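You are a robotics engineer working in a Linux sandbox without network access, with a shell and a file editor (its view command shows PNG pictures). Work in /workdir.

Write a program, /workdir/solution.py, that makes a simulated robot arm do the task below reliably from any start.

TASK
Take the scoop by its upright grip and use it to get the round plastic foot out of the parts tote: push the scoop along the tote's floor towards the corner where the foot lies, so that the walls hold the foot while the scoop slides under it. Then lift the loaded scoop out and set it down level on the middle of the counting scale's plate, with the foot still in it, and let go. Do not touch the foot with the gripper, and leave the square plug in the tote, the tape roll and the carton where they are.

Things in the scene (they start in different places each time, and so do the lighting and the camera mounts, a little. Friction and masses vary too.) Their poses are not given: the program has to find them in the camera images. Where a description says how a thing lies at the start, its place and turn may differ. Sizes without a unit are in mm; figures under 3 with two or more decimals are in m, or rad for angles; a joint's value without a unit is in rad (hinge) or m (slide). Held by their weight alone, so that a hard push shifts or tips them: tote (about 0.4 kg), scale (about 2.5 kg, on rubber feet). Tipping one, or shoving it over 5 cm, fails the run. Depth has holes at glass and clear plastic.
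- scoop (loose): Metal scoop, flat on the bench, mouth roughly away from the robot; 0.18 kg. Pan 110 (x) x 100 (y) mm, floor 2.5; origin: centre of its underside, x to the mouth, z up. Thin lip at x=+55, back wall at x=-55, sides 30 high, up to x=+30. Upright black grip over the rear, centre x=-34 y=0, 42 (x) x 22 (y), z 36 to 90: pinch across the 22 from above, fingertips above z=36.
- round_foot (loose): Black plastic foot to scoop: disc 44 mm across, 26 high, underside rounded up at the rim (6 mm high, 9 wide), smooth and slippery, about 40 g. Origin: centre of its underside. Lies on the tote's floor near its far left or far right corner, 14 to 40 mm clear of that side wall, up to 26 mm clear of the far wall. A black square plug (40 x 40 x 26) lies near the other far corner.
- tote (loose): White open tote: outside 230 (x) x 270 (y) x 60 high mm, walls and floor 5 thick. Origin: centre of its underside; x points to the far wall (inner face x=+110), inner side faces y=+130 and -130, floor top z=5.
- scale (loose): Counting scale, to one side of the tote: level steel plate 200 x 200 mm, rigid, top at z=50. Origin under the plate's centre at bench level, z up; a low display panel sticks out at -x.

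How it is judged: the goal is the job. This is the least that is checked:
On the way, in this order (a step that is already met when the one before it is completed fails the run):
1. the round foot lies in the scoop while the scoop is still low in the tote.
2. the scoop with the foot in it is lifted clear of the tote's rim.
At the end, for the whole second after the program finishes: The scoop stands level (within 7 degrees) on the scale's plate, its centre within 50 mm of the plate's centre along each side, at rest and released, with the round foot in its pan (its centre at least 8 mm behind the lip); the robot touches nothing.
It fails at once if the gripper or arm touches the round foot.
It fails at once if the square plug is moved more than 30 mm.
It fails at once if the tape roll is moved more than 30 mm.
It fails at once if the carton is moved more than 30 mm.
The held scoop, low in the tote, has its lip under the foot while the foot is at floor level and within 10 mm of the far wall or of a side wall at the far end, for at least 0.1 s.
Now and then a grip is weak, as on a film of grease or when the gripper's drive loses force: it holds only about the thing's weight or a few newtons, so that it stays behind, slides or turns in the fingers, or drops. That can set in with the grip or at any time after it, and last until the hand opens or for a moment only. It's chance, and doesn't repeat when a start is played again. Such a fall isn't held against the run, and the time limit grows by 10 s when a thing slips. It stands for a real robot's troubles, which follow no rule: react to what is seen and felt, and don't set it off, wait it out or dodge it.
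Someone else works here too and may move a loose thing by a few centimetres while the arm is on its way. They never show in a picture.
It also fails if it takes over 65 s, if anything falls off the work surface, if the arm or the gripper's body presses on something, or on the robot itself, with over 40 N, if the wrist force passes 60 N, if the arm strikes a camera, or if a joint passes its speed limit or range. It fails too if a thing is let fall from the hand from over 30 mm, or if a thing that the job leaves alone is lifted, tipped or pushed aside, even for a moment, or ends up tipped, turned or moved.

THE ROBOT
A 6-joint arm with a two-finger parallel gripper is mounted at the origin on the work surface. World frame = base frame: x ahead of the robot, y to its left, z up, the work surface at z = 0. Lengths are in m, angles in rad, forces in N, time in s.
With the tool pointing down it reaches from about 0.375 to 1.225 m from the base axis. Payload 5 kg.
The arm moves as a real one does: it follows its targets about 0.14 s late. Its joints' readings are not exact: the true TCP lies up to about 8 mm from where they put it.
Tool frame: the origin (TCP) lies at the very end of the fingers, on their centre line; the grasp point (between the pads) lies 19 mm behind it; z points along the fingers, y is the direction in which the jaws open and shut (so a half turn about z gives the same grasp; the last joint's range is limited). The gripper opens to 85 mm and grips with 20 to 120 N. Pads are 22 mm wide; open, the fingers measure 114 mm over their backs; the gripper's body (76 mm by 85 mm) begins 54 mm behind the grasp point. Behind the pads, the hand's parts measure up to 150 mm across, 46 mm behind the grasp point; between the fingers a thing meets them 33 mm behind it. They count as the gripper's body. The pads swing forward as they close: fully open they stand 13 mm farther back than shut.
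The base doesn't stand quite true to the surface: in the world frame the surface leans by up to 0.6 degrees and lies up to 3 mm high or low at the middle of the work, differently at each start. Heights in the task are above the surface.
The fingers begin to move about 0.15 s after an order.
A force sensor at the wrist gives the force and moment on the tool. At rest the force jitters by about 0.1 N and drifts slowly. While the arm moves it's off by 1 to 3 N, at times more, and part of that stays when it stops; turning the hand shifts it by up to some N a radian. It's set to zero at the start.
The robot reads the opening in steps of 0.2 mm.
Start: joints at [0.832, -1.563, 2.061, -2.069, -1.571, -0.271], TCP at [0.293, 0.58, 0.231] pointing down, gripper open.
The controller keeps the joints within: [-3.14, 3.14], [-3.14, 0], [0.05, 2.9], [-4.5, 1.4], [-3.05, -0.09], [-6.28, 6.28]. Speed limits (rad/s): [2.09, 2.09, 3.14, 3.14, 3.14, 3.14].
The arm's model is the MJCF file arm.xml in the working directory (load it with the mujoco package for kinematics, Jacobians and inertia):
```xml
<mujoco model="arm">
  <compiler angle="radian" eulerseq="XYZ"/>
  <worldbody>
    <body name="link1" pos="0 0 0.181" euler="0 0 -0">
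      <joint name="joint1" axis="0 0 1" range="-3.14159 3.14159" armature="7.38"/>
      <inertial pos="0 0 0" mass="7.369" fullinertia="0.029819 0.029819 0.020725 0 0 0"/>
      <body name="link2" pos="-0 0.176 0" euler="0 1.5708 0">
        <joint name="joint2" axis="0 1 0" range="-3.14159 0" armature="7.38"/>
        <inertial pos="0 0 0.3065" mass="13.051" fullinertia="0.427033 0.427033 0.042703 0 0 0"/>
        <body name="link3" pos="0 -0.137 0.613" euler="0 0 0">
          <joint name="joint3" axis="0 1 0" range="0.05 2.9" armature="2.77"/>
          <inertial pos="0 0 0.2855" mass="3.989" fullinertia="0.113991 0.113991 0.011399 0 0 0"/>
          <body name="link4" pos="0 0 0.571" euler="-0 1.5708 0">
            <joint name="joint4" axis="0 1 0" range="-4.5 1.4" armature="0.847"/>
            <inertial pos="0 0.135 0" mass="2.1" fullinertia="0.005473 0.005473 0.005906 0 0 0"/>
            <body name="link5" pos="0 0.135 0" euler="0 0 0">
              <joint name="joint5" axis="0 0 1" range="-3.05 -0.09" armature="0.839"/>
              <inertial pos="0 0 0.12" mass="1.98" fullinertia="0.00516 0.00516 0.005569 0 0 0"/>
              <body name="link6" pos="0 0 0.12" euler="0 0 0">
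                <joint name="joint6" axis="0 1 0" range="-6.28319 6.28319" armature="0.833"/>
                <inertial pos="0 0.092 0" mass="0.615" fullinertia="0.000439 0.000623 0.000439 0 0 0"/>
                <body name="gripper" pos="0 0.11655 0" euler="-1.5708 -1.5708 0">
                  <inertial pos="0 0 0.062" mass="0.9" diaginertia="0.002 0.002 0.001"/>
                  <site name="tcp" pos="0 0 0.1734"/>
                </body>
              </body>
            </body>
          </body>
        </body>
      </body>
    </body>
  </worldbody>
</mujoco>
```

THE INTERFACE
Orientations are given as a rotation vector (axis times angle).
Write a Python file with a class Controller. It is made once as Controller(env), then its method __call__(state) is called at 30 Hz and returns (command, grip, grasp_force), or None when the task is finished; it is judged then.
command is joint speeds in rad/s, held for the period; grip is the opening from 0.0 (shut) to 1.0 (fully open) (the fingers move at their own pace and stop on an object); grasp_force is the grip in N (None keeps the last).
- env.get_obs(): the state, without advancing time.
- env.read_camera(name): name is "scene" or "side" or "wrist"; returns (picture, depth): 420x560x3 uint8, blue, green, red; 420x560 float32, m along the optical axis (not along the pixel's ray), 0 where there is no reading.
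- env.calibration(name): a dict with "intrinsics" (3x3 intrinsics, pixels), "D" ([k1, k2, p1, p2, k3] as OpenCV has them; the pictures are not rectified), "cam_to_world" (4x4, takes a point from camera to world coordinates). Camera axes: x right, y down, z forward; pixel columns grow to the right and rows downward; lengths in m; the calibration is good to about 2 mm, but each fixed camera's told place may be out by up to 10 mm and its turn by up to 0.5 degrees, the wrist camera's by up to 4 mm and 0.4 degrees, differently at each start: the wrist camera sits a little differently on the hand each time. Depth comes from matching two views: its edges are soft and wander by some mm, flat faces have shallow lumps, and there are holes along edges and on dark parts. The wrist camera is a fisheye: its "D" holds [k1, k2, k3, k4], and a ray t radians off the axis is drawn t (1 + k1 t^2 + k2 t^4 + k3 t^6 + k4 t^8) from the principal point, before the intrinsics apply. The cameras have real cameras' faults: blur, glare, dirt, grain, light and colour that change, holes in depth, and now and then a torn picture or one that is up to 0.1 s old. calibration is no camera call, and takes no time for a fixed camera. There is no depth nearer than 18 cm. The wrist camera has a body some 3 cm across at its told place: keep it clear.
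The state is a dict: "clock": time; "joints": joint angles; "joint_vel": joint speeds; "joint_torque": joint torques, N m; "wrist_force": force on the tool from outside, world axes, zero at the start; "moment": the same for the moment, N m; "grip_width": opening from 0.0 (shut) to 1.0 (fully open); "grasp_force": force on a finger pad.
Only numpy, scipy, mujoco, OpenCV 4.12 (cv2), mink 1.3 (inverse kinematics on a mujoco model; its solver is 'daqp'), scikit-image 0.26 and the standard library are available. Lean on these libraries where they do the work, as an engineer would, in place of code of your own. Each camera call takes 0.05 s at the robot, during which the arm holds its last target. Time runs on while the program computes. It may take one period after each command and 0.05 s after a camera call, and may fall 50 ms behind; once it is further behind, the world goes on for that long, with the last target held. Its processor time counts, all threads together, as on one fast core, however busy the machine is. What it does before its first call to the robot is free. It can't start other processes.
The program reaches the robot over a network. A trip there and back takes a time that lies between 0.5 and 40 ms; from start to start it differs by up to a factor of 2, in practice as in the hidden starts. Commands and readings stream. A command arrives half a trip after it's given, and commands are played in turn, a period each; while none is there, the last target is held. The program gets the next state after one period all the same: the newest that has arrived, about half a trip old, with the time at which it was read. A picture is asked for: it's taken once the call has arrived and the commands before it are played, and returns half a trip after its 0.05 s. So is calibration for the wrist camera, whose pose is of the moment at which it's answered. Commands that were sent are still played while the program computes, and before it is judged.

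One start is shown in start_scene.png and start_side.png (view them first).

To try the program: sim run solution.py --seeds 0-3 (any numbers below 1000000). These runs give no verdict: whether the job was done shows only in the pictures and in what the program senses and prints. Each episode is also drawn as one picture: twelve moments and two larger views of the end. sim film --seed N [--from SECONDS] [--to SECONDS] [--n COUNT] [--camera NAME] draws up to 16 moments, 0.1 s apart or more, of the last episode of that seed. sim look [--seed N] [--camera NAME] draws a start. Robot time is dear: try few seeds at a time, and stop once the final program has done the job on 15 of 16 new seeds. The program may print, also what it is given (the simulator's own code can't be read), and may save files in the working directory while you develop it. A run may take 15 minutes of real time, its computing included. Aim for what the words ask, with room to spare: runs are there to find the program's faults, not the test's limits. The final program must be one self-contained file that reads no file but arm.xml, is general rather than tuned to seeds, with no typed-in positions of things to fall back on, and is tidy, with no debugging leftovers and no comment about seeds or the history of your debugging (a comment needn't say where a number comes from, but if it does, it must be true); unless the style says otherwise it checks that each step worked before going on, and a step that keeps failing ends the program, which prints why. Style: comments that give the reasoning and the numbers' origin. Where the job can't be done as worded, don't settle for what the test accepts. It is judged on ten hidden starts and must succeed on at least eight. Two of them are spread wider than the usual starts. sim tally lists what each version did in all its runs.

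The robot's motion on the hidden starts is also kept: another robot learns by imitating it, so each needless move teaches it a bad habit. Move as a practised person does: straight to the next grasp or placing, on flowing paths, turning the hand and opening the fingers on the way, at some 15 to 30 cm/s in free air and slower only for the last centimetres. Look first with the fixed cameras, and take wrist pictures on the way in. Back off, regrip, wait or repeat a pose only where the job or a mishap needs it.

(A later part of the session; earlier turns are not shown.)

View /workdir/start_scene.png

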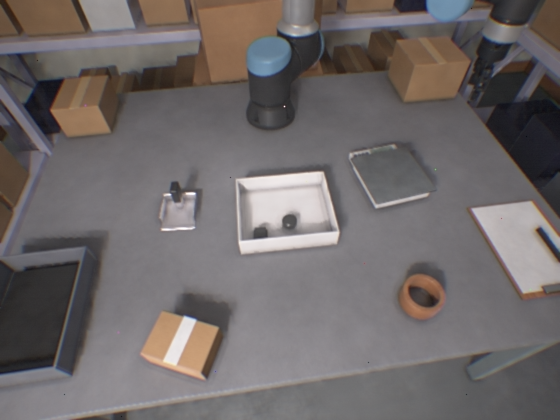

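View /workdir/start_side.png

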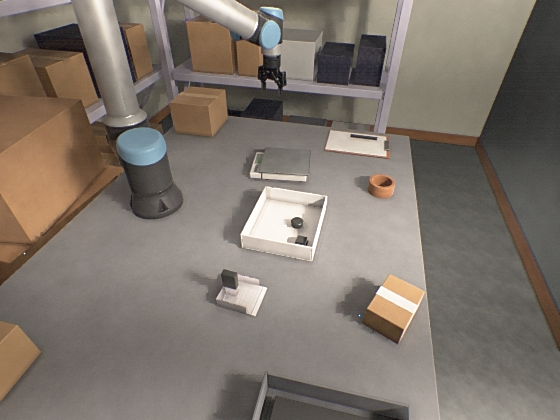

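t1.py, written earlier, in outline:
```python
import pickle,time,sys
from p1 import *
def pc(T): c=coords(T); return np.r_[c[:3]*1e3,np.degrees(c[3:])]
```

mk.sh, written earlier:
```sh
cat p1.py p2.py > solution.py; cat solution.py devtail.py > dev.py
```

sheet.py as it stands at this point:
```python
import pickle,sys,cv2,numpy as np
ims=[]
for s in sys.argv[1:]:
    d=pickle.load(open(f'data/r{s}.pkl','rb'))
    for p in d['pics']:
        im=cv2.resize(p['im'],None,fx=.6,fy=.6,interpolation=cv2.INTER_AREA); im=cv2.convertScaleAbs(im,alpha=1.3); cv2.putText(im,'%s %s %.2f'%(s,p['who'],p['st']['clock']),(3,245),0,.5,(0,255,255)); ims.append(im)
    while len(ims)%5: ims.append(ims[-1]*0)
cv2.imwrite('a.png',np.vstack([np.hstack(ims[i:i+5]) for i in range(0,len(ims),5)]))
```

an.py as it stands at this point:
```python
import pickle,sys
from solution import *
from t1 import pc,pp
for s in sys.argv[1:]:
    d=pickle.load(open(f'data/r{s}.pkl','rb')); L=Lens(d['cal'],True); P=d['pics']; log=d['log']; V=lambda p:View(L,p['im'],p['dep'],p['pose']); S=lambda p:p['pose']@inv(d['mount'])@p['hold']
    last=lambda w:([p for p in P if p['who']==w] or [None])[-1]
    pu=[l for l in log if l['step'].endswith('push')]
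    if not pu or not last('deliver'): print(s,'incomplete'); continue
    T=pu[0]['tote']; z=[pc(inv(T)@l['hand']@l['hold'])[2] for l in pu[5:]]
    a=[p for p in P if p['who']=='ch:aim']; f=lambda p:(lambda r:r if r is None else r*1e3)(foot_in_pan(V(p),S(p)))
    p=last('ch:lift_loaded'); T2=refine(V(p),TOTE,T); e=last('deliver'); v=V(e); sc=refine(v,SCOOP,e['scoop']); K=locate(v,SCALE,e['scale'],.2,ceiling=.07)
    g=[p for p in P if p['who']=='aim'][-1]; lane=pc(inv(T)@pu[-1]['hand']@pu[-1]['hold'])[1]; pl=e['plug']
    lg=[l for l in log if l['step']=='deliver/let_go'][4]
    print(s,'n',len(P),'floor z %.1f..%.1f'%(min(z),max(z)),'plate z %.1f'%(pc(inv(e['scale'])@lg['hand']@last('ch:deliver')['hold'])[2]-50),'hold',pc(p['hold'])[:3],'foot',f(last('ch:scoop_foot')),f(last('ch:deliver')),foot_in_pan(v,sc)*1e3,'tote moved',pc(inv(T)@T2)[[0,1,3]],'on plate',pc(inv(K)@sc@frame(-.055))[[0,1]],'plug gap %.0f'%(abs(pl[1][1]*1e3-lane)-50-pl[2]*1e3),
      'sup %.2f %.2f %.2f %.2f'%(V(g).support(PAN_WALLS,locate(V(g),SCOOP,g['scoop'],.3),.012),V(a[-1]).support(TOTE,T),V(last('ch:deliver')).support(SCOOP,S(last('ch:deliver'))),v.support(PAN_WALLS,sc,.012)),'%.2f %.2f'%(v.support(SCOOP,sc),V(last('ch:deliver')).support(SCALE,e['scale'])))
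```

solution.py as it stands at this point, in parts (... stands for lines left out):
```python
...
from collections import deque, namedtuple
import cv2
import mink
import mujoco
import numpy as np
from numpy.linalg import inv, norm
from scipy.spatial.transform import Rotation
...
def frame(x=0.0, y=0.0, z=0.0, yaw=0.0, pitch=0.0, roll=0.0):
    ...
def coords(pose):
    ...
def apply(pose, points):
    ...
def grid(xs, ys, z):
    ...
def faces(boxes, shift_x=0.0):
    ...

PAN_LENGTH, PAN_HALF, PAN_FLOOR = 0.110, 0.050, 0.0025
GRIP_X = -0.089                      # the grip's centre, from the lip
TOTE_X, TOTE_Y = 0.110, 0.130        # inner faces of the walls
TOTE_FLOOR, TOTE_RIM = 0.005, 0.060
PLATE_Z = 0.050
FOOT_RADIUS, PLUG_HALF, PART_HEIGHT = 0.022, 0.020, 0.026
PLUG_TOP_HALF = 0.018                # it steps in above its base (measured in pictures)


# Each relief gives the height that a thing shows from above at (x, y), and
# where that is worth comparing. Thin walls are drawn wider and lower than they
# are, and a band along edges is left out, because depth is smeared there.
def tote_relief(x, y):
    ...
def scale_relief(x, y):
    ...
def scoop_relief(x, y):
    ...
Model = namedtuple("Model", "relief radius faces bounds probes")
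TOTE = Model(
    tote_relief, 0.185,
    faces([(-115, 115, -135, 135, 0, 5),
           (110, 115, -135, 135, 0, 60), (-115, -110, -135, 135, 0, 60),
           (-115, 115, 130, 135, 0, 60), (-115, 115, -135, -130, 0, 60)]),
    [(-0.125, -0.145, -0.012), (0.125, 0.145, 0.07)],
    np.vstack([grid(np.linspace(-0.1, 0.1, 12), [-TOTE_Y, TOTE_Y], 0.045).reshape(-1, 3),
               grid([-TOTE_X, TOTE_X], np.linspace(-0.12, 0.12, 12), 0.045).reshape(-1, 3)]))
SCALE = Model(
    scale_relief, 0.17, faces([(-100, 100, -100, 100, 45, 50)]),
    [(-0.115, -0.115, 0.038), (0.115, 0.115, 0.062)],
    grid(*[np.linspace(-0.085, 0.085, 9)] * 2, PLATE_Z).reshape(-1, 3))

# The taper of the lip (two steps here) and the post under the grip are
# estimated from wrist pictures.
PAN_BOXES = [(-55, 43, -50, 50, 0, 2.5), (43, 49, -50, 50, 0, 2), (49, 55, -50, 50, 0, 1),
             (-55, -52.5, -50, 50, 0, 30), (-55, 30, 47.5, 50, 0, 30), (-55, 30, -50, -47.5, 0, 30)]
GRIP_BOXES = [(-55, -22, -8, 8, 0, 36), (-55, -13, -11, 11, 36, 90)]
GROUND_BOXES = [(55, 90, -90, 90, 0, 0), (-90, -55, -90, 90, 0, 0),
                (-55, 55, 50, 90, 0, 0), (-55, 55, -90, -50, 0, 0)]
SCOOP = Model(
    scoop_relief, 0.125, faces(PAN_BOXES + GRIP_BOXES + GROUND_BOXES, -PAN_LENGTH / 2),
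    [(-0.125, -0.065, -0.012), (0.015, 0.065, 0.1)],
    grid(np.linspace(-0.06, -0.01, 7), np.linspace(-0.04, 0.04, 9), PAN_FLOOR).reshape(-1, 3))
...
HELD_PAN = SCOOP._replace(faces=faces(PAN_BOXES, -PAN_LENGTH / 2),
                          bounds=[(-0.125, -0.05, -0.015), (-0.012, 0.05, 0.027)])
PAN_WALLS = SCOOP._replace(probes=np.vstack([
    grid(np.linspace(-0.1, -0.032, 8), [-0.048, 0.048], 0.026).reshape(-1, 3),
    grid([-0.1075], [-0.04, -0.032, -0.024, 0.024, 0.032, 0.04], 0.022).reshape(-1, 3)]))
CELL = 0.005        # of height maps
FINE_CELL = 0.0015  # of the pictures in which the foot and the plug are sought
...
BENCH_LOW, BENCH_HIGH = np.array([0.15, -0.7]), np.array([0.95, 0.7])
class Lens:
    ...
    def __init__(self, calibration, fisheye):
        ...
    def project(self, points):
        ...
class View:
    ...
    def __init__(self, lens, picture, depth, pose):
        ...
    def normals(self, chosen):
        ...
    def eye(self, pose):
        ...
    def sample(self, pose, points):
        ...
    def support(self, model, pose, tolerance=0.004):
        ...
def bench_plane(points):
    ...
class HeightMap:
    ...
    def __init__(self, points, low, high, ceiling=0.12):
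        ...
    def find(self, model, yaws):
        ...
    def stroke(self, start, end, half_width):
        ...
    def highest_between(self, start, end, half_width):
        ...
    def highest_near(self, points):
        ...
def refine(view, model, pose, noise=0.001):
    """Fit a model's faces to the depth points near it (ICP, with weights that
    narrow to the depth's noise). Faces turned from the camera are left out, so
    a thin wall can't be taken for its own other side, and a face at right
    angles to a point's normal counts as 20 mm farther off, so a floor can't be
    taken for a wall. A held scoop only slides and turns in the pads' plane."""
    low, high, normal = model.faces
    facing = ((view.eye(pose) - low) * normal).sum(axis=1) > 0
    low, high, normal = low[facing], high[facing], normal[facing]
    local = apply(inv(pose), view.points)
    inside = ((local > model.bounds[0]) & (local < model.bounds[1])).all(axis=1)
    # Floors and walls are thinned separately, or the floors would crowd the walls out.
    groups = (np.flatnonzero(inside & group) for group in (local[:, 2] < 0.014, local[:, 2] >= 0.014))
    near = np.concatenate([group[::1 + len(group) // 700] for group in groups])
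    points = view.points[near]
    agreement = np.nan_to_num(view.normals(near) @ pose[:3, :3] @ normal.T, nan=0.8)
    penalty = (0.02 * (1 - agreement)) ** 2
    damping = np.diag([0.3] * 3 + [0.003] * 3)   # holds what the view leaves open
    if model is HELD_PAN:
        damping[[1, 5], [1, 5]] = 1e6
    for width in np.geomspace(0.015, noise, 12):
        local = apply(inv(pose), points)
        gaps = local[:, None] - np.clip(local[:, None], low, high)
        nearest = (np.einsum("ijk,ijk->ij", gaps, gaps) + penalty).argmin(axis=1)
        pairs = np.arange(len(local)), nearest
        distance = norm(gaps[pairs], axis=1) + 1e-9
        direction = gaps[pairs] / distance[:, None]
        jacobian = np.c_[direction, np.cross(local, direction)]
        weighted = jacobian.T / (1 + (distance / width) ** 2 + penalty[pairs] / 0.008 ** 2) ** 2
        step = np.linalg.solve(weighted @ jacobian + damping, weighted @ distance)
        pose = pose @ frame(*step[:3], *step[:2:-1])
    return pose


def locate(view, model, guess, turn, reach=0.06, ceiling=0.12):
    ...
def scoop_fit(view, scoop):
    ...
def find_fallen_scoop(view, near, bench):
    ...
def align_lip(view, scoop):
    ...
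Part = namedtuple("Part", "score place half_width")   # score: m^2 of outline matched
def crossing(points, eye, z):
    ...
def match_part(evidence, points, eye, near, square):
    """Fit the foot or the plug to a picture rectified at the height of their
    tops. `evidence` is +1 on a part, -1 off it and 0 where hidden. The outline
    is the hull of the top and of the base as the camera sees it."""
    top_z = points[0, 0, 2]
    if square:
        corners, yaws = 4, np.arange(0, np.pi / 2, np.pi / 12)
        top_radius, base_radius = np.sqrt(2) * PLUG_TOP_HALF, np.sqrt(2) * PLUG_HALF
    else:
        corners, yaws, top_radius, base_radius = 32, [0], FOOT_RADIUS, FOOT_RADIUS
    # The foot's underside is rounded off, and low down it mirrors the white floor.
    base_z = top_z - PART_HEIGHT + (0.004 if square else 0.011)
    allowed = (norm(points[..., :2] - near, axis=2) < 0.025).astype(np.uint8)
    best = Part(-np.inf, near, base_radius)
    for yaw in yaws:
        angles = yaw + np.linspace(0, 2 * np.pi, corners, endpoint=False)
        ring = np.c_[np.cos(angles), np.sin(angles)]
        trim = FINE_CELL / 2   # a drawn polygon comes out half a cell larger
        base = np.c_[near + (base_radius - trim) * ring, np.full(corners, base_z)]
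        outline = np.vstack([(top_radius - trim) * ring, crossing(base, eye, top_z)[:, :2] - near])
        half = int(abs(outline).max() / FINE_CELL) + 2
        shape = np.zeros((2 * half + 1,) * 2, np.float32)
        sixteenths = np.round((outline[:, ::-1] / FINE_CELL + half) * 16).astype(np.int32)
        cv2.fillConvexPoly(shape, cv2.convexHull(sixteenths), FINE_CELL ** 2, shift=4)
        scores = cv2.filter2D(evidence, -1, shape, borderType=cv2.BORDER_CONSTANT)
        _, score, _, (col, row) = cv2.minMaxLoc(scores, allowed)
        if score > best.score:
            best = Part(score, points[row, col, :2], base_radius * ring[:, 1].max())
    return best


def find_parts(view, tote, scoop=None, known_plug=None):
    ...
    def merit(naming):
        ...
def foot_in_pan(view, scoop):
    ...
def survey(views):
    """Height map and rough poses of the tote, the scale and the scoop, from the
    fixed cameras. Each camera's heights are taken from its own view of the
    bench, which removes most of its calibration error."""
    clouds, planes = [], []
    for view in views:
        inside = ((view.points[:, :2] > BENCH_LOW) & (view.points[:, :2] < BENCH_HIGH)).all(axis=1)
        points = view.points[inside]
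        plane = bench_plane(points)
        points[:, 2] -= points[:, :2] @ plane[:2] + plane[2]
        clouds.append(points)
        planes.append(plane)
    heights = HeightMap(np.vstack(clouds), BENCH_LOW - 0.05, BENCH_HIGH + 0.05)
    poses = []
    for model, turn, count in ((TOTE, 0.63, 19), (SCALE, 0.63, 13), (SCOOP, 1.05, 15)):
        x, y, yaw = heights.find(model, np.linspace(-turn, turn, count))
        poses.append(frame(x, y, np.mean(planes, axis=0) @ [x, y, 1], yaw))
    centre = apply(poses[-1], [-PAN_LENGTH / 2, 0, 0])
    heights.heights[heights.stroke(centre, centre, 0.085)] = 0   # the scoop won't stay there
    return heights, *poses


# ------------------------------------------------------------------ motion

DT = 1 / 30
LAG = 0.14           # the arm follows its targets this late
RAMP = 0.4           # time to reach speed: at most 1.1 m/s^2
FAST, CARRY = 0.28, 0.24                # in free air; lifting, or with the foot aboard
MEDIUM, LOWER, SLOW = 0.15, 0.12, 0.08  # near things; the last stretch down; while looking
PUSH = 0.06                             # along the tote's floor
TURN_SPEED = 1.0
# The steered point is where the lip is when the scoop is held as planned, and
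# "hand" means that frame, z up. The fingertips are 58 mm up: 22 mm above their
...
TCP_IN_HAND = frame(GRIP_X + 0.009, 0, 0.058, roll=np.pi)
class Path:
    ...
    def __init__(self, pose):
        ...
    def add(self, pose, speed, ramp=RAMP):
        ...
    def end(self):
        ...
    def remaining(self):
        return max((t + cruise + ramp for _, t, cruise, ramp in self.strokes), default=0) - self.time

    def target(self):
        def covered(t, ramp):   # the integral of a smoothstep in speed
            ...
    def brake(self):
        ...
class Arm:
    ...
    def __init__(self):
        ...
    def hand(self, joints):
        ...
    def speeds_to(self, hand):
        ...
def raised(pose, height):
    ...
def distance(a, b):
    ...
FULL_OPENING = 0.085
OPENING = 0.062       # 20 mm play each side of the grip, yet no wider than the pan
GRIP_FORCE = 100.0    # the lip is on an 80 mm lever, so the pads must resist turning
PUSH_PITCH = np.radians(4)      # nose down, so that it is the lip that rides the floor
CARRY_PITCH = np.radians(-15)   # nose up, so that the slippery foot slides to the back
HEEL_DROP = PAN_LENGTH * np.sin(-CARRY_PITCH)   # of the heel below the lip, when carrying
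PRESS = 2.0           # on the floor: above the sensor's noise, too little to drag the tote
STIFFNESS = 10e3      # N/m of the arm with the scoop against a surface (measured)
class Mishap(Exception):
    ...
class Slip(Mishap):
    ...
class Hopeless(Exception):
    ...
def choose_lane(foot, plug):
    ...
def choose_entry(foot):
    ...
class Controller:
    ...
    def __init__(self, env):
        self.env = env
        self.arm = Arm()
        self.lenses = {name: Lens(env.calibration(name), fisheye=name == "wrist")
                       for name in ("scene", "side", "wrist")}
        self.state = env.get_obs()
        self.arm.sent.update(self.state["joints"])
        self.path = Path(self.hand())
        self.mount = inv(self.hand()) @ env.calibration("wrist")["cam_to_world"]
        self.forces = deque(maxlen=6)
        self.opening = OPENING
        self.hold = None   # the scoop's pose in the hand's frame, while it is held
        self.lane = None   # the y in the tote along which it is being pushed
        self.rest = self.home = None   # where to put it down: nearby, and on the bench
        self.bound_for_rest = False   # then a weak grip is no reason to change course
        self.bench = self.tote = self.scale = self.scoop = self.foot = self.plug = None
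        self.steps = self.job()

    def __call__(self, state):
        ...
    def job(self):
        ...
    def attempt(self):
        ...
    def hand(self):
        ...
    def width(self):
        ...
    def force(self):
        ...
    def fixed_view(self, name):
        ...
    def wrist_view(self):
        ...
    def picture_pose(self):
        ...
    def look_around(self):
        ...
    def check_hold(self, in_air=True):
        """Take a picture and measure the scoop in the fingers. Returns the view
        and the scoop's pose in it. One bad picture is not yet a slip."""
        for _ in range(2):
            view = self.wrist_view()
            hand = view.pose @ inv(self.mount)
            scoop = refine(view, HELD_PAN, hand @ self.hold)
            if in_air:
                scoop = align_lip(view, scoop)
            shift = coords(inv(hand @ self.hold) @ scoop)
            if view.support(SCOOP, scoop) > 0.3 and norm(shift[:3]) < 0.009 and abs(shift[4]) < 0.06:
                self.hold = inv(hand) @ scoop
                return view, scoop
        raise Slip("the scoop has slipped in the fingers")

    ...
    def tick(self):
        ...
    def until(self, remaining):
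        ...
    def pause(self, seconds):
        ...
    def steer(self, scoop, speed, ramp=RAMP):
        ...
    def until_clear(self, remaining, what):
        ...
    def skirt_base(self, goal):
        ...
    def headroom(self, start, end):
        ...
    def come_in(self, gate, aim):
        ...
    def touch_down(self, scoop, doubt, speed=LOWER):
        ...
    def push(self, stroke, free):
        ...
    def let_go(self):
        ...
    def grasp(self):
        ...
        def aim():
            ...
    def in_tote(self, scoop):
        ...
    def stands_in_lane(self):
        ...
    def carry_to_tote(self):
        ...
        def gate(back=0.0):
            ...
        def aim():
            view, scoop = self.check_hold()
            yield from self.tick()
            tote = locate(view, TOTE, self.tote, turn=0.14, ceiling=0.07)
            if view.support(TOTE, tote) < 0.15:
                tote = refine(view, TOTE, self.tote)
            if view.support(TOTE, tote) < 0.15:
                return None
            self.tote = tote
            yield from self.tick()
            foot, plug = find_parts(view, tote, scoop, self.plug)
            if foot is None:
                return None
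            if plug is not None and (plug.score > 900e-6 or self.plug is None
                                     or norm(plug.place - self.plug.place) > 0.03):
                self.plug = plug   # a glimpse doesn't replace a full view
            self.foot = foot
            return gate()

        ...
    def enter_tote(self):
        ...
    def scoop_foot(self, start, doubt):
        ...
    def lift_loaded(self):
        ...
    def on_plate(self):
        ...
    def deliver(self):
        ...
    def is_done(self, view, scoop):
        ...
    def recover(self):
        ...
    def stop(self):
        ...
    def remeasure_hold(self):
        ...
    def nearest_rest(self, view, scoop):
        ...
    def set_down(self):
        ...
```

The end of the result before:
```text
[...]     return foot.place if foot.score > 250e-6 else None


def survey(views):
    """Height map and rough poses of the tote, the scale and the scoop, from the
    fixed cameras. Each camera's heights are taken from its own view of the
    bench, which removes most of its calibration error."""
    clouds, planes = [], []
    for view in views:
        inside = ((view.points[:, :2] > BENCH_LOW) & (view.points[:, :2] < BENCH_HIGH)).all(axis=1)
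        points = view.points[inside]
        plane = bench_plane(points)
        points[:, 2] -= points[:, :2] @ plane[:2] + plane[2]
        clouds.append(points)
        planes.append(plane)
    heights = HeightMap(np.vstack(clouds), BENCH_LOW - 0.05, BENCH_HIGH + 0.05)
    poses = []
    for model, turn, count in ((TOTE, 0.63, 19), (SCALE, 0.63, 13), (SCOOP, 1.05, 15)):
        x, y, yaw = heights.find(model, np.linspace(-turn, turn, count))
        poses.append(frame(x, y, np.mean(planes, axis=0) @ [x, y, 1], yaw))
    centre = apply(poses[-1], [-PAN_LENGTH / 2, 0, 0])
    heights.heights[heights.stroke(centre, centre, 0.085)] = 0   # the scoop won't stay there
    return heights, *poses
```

```bash
cd /workdir; python - <<'E'
def rep(a,b):
    global s
    assert s.count(a)==1,(s.count(a),a)
    s=s.replace(a,b)
s=open('p1.py').read()
rep("(measured in pictures)","(estimated from pictures)")
rep('''# The taper of the lip (two steps here) and the post under the grip are
# estimated from wrist pictures.''','''# The taper of the lip (two steps here) and the post under the grip are
# estimated from wrist pictures; the walls are taken to be as thick as the floor.''')
rep("low down it mirrors the white floor","low down its side shows light")
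rep('''    groups = (np.flatnonzero(inside & group) for group in (local[:, 2] < 0.014, local[:, 2] >= 0.014))
''','''    floor = local[:, 2] < 0.014
    groups = np.flatnonzero(inside & floor), np.flatnonzero(inside & ~floor)
''')
rep('''        distance = norm(gaps[pairs], axis=1) + 1e-9
        direction = gaps[pairs] / distance[:, None]
''','''        error = norm(gaps[pairs], axis=1) + 1e-9
        direction = gaps[pairs] / error[:, None]
''')
rep("(distance / width)","(error / width)"); rep("weighted @ distance","weighted @ error")
rep('''    poses = []
    for model, turn''','''    poses = []   # all three face roughly away from the robot, the scoop least surely
    for model, turn''')
open('p1.py','w').write(s)
s=open('p2.py').read()
rep('''        return max((t + cruise + ramp for _, t, cruise, ramp in self.strokes), default=0) - self.time
''','''        ends = [start + cruise + ramp for _, start, cruise, ramp in self.strokes]
        return max(ends, default=0) - self.time
''')
rep('''            if view.support(SCOOP, scoop) > 0.3 and norm(shift[:3]) < 0.009 and abs(shift[4]) < 0.06:
''','''            # A sound grip shifts it by a few mm at most, and the foot hides under half the pan.
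            in_place = norm(shift[:3]) < 0.009 and abs(shift[4]) < 0.06
            if in_place and view.support(SCOOP, scoop) > 0.3:
''')
rep("RAMP = 0.4           # time to reach speed: at most 1.1 m/s^2","RAMP = 0.4           # time to reach speed: about 1 m/s^2 at the most")
rep('''        self.bound_for_rest = False   # then a weak grip is no reason to change course
''','''        self.bound_for_rest = False   # if so, a weak grip is no reason to change course
''')
rep('''            if view.support(TOTE, tote) < 0.15:
                tote = refine''','''            if view.support(TOTE, tote) < 0.15:   # 0.3 to 0.6 is usual: the scoop hides the rest
                tote = refine''')
open('p2.py','w').write(s)
E
sh mk.sh; awk 'length>100{print FILENAME": "FNR}' solution.py; OMP_NUM_THREADS=1 python - <<'E'
import pickle
from solution import *
import solution
from t1 import pc
for s in (9,10,12,13,15,16,19,22,23,25):
    d=pickle.load(open(f'data/r{s}.pkl','rb')); L=Lens(d['cal'],True); p=[p for p in d['pics'] if p['who']=='ch:lift_loaded'][0]
    v=View(L,p['im'],p['dep'],p['pose']); T=refine(v,TOTE,p['tote']); r=find_parts(v,T,v.pose@inv(d['mount'])@p['hold'])
    c=[x.place for x in r if x is not None]; print(s,'plug before',p['plug'][1]*1e3,'after',[x*1e3 for x in c],'tote',pc(inv(p['tote'])@T)[[0,1,3]])
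E
sim run solution.py --seeds 100-107 | grep -v printed | sed 's/(forces smoothed.*limit)//'
```

```text
9 plug before [ 65.5 -80.5] after [array([ 64. , -80.5])] tote [-1.4 -0.1  0.3]
10 plug before [73. 71.] after [array([73. , 69.5])] tote [-0.  -0.3  0.2]
12 plug before [70.  72.5] after [array([71.5, 71. ])] tote [-1.   0.4  0.2]
13 plug before [67. 92.] after [array([65.5, 90.5])] tote [0.  0.6 0.1]
15 plug before [ 73. -70.] after [array([ 73., -67.])] tote [-0.8  0.3  0.1]
16 plug before [76.  69.5] after [array([76. , 66.5])] tote [-0.7  0.2  0.1]
19 plug before [ 70. -70.] after [array([ 68.5, -68.5])] tote [-0.2  0.5  0.2]
22 plug before [ 64. -79.] after [array([ 65.5, -77.5])] tote [-1.6  0.2 -0.1]
23 plug before [77.5 89. ] after [array([76. , 87.5])] tote [0.1 0.1 0.1]
25 plug before [64.  72.5] after [array([62.5, 71. ])] tote [ 0.3 -0.7  0.2]
seed 100: ran (17.67 s, 0.14 s of it while the program computed)
  peaks : {'wrist_N': 7.86, 'joint_speed': 0.43}
    Done: the scoop stands on the scale with the foot in it.
seed 101: ran (15.77 s, 0.17 s of it while the program computed)
  peaks : {'wrist_N': 7.97, 'joint_speed': 0.29}
    Done: the scoop stands on the scale with the foot in it.
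seed 102: ran (19.07 s, 0.23 s of it while the program computed)
  peaks : {'wrist_N': 11.91, 'joint_speed': 0.35}; upsets: ['scoop was moved 26 mm at 3.8 s']
    Done: the scoop stands on the scale with the foot in it.
seed 103: ran (18.41 s, 0.25 s of it while the program computed)
  peaks : {'wrist_N': 7.08, 'joint_speed': 0.33}; upsets: ['scoop was moved 18 mm at 3.8 s']
    Done: the scoop stands on the scale with the foot in it.
seed 104: ran (16.32 s, 0.23 s of it while the program computed)
  peaks : {'wrist_N': 9.4, 'joint_speed': 0.31}
    Done: the scoop stands on the scale with the foot in it.
seed 105: ran (17.79 s, 0.23 s of it while the program computed)
  peaks : {'wrist_N': 9.13, 'joint_speed': 0.35}; upsets: ['scoop was moved 29 mm at 3.7 s']
    Done: the scoop stands on the scale with the foot in it.
seed 106: ran (18.63 s, 0.17 s of it while the program computed)
  peaks : {'wrist_N': 8.46, 'joint_speed': 0.35}
    Done: the scoop stands on the scale with the foot in it.
seed 107: ran (17.57 s, 0.24 s of it while the program computed)
  peaks : {'wrist_N': 9.44, 'joint_speed': 0.33}
    Done: the scoop stands on the scale with the foot in it.
seed 100 drawn, picture: /workdir/pics/film_62_100.png
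seed 101 drawn, picture: /workdir/pics/film_62_101.png
seed 102 drawn, picture: /workdir/pics/film_62_102.png
seed 103 drawn, picture: /workdir/pics/film_62_103.png
seed 104 drawn, picture: /workdir/pics/film_62_104.png
seed 105 drawn, picture: /workdir/pics/film_62_105.png
seed 106 drawn, picture: /workdir/pics/film_62_106.png
seed 107 drawn, picture: /workdir/pics/film_62_107.png
8 run
```

```bash
cd /workdir; sim run solution.py --seeds 108-115 | grep -v printed | sed 's/(forces smoothed.*limit)//'
```

View /workdir/pics/film_62_102.png

```text
seed 108: ran (16.31 s, 0.32 s of it while the program computed)
  peaks : {'wrist_N': 7.9, 'joint_speed': 0.35}; upsets: ['scoop was moved 27 mm at 1.4 s']
    Done: the scoop stands on the scale with the foot in it.
seed 109: ran (16.4 s, 0.28 s of it while the program computed)
  peaks : {'wrist_N': 8.29, 'joint_speed': 0.3}
    Done: the scoop stands on the scale with the foot in it.
seed 110: ran (18.22 s, 0.2 s of it while the program computed)
  peaks : {'wrist_N': 6.82, 'joint_speed': 0.34}
    Done: the scoop stands on the scale with the foot in it.
seed 111: ran (16.11 s, 0.24 s of it while the program computed)
  peaks : {'wrist_N': 9.39, 'joint_speed': 0.33}
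    Done: the scoop stands on the scale with the foot in it.
seed 112: ran (17.33 s, 0.17 s of it while the program computed)
  peaks : {'wrist_N': 9.7, 'joint_speed': 0.35}
    Done: the scoop stands on the scale with the foot in it.
seed 113: ran (18.72 s, 0.13 s of it while the program computed)
  peaks : {'wrist_N': 7.37, 'joint_speed': 0.32}
    Done: the scoop stands on the scale with the foot in it.
seed 114: ran (16.86 s, 0.23 s of it while the program computed)
  peaks : {'wrist_N': 7.42, 'joint_speed': 0.31}
    Done: the scoop stands on the scale with the foot in it.
seed 115: ran (19.06 s, 0.19 s of it while the program computed)
  peaks : {'wrist_N': 10.45, 'joint_speed': 0.36}
    Done: the scoop stands on the scale with the foot in it.
seed 108 drawn, picture: /workdir/pics/film_70_108.png
seed 109 drawn, picture: /workdir/pics/film_70_109.png
seed 110 drawn, picture: /workdir/pics/film_70_110.png
seed 111 drawn, picture: /workdir/pics/film_70_111.png
seed 112 drawn, picture: /workdir/pics/film_70_112.png
seed 113 drawn, picture: /workdir/pics/film_70_113.png
seed 114 drawn, picture: /workdir/pics/film_70_114.png
seed 115 drawn, picture: /workdir/pics/film_70_115.png
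8 run
```

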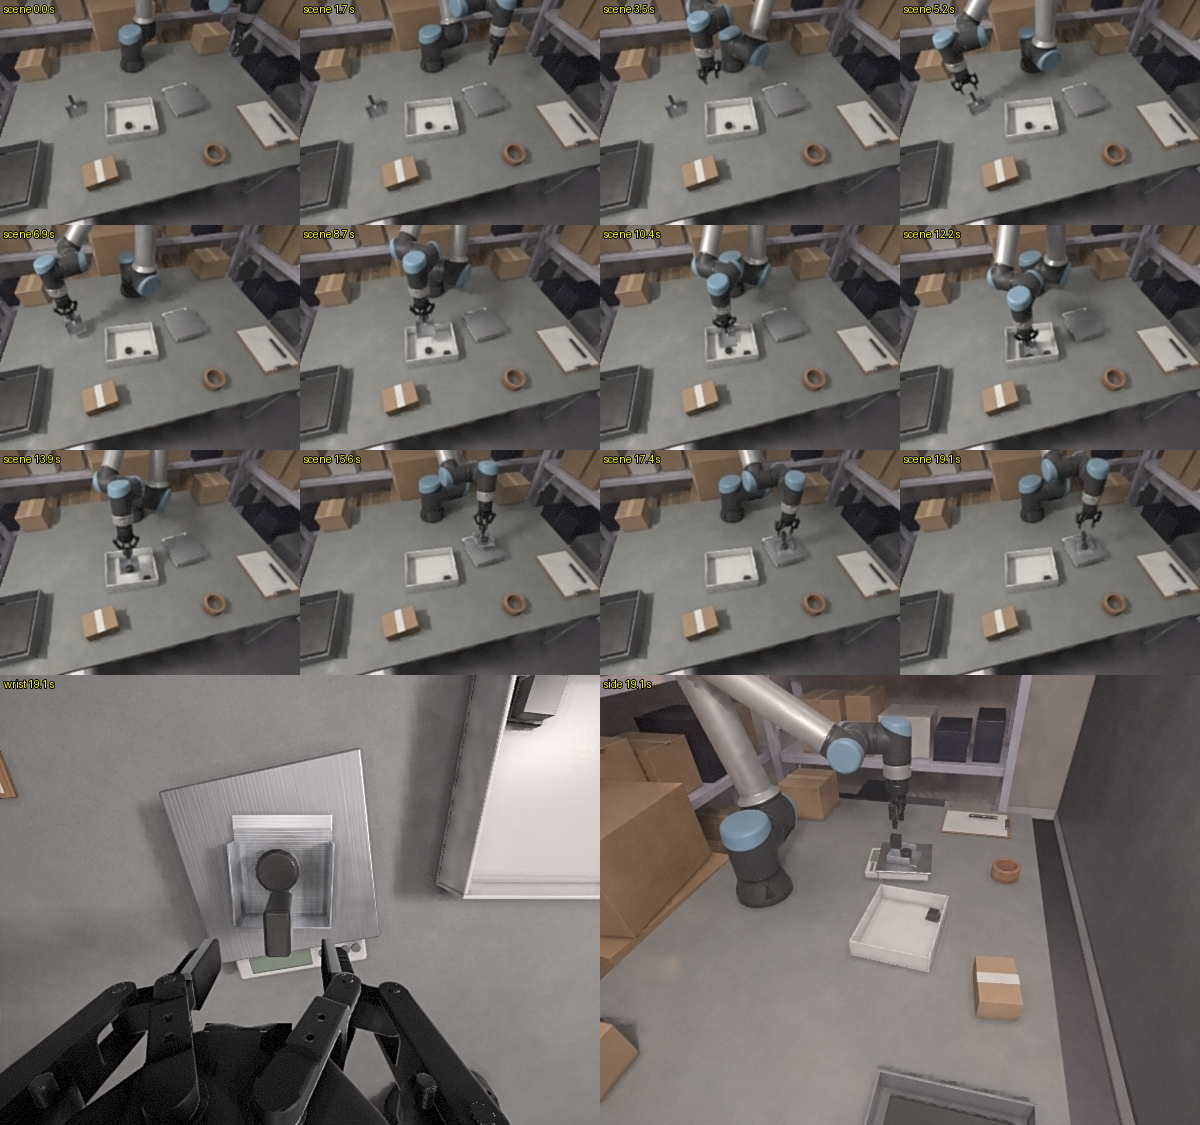

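```bash
cd /workdir; python - <<'E'
import cv2,glob,numpy as np
o=[]
for s in range(100,116):
    im=cv2.imread(glob.glob(f'pics/film_*_{s}.png')[0]); w=cv2.resize(im[675:,60:540],(300,281)); a=im[60:200,50:250]; b=im[510:650,950:1150]
    t=np.hstack([w,np.vstack([a,b,np.zeros((1,200,3),'u1')])]); cv2.putText(t,str(s),(5,20),0,.6,(0,255,255),2); o.append(t)
cv2.imwrite('a.png',np.vstack([np.hstack(o[i:i+4]) for i in range(0,16,4)]))
E
sim tally | tail -25; mkdir -p dev_scratch; mv i[0-9]*.py t[0-9].py grab.py exp1.py base.py c.py v.py an.py tl.py sheet.py ren.py inj.py dev.py devtail.py p1.py p2.py mk.sh o.txt b.png c.png data dev_scratch/; ls
```

View /workdir/a.png

```text
versions 1-6: 43 runs
version 7, i1.py: 1 runs, on seeds 17; peak wrist force 21 N, highest fall 0 mm, largest shift of a thing to be left alone 0 mm
version 8, i2.py: 1 runs, on seeds 18; peak wrist force 9 N, highest fall 2 mm, largest shift of a thing to be left alone 0 mm
version 9, i3.py: 1 runs, on seeds 19; peak wrist force 8 N, highest fall 0 mm, largest shift of a thing to be left alone 0 mm
version 10, i20.py: 1 runs, on seeds 20; peak wrist force 9 N, highest fall 64 mm, largest shift of a thing to be left alone 0 mm
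version 11, i21.py: 1 runs, on seeds 21; peak wrist force 9 N, highest fall 34 mm, largest shift of a thing to be left alone 1 mm
version 12, i22.py: 1 runs, on seeds 22; peak wrist force 8 N, highest fall 0 mm, largest shift of a thing to be left alone 1 mm
version 13, i23.py: 1 runs, on seeds 23; peak wrist force 61 N, highest fall 28 mm, largest shift of a thing to be left alone 0 mm
version 14, i24.py: 1 runs, on seeds 24; peak wrist force 8 N, highest fall 25 mm, largest shift of a thing to be left alone 0 mm
version 15, i23.py: 1 runs, on seeds 23; peak wrist force 10 N, highest fall 28 mm, largest shift of a thing to be left alone 0 mm
version 16, i24.py: 1 runs, on seeds 24; peak wrist force 8 N, highest fall 24 mm, largest shift of a thing to be left alone 0 mm
version 17, i25.py: 1 runs, on seeds 25; peak wrist force 9 N, highest fall 0 mm, largest shift of a thing to be left alone 0 mm
version 18, solution.py as it stands: 16 runs, on seeds 100-115; peak wrist force 12 N, highest fall 0 mm, largest shift of a thing to be left alone 0 mm
a.png
arm.xml
dev_scratch
pics
solution.py
start_scene.png
start_side.png
```

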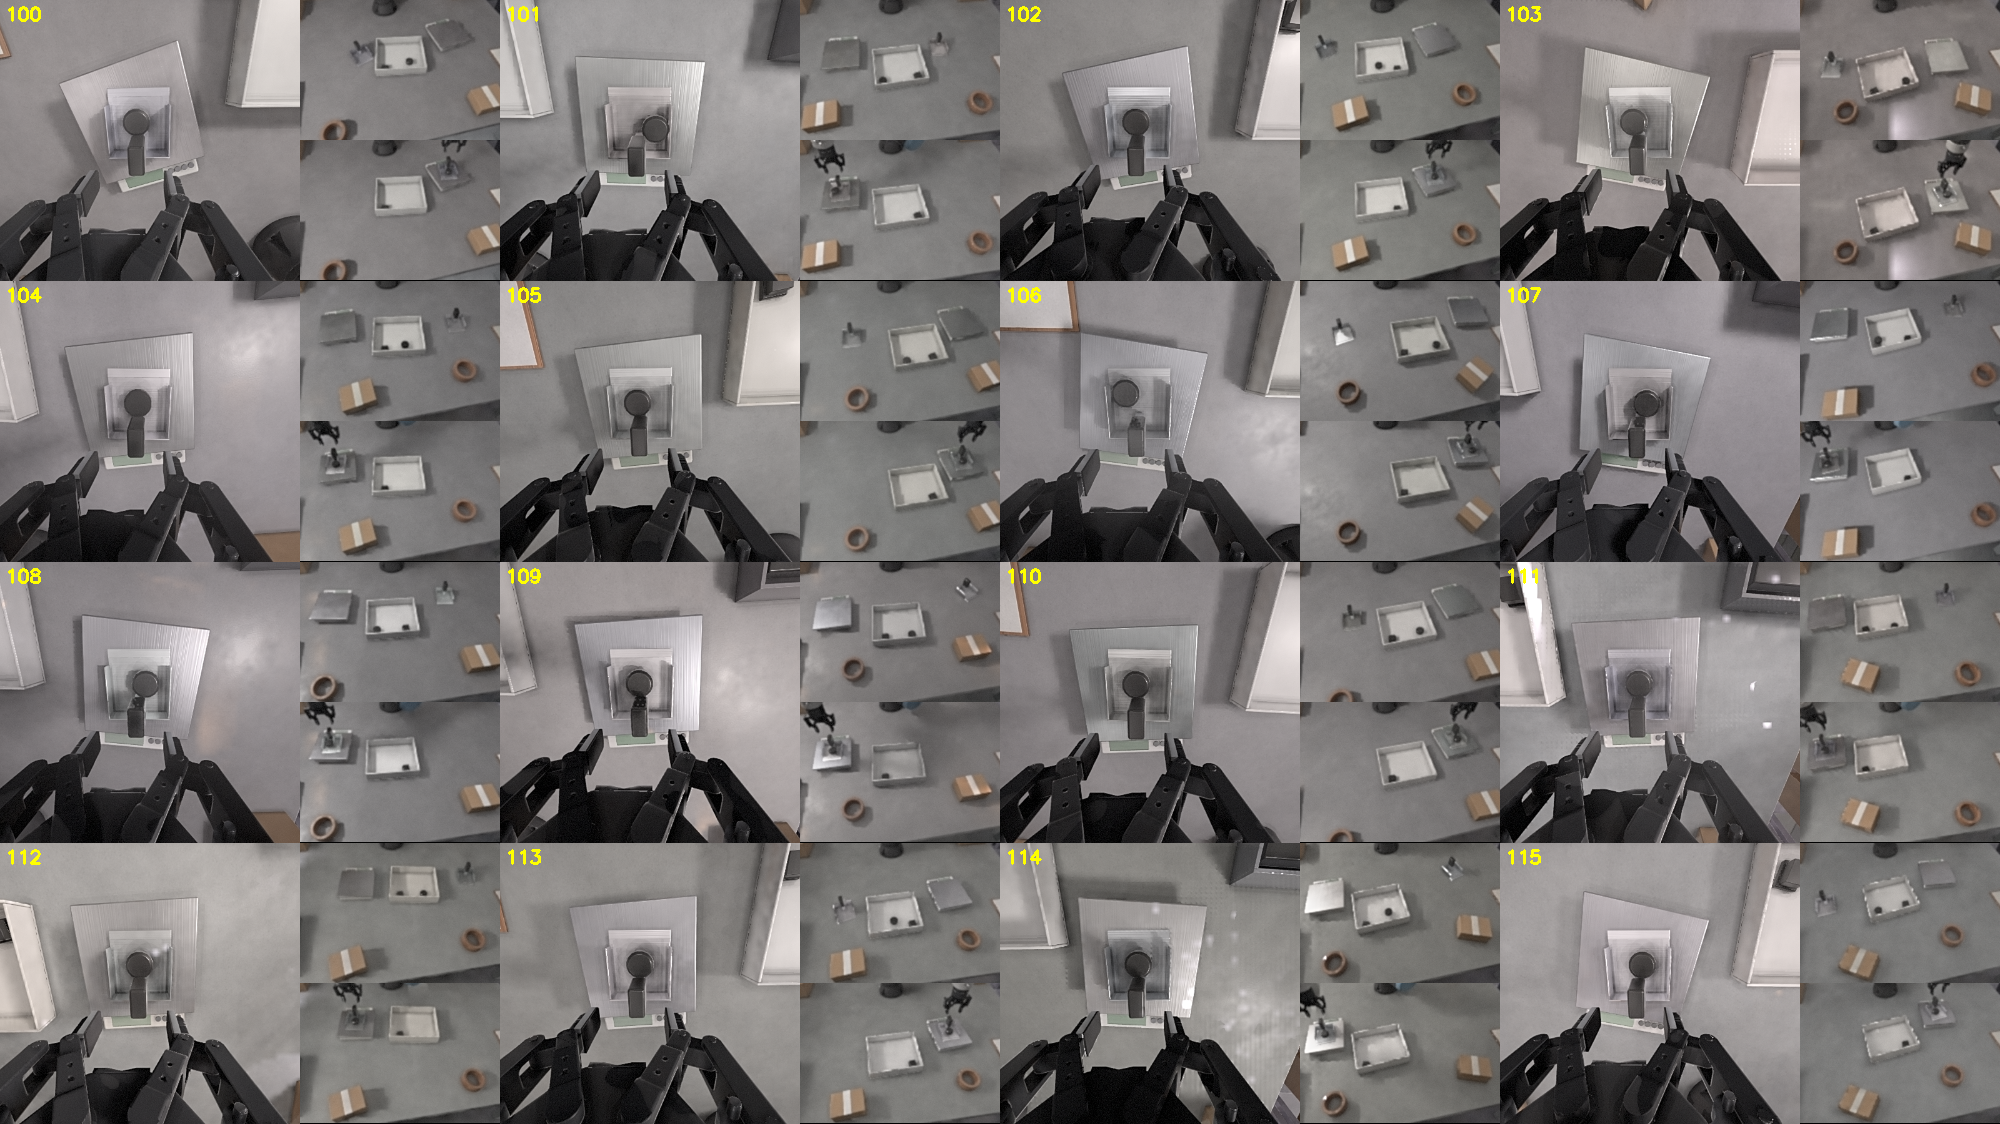

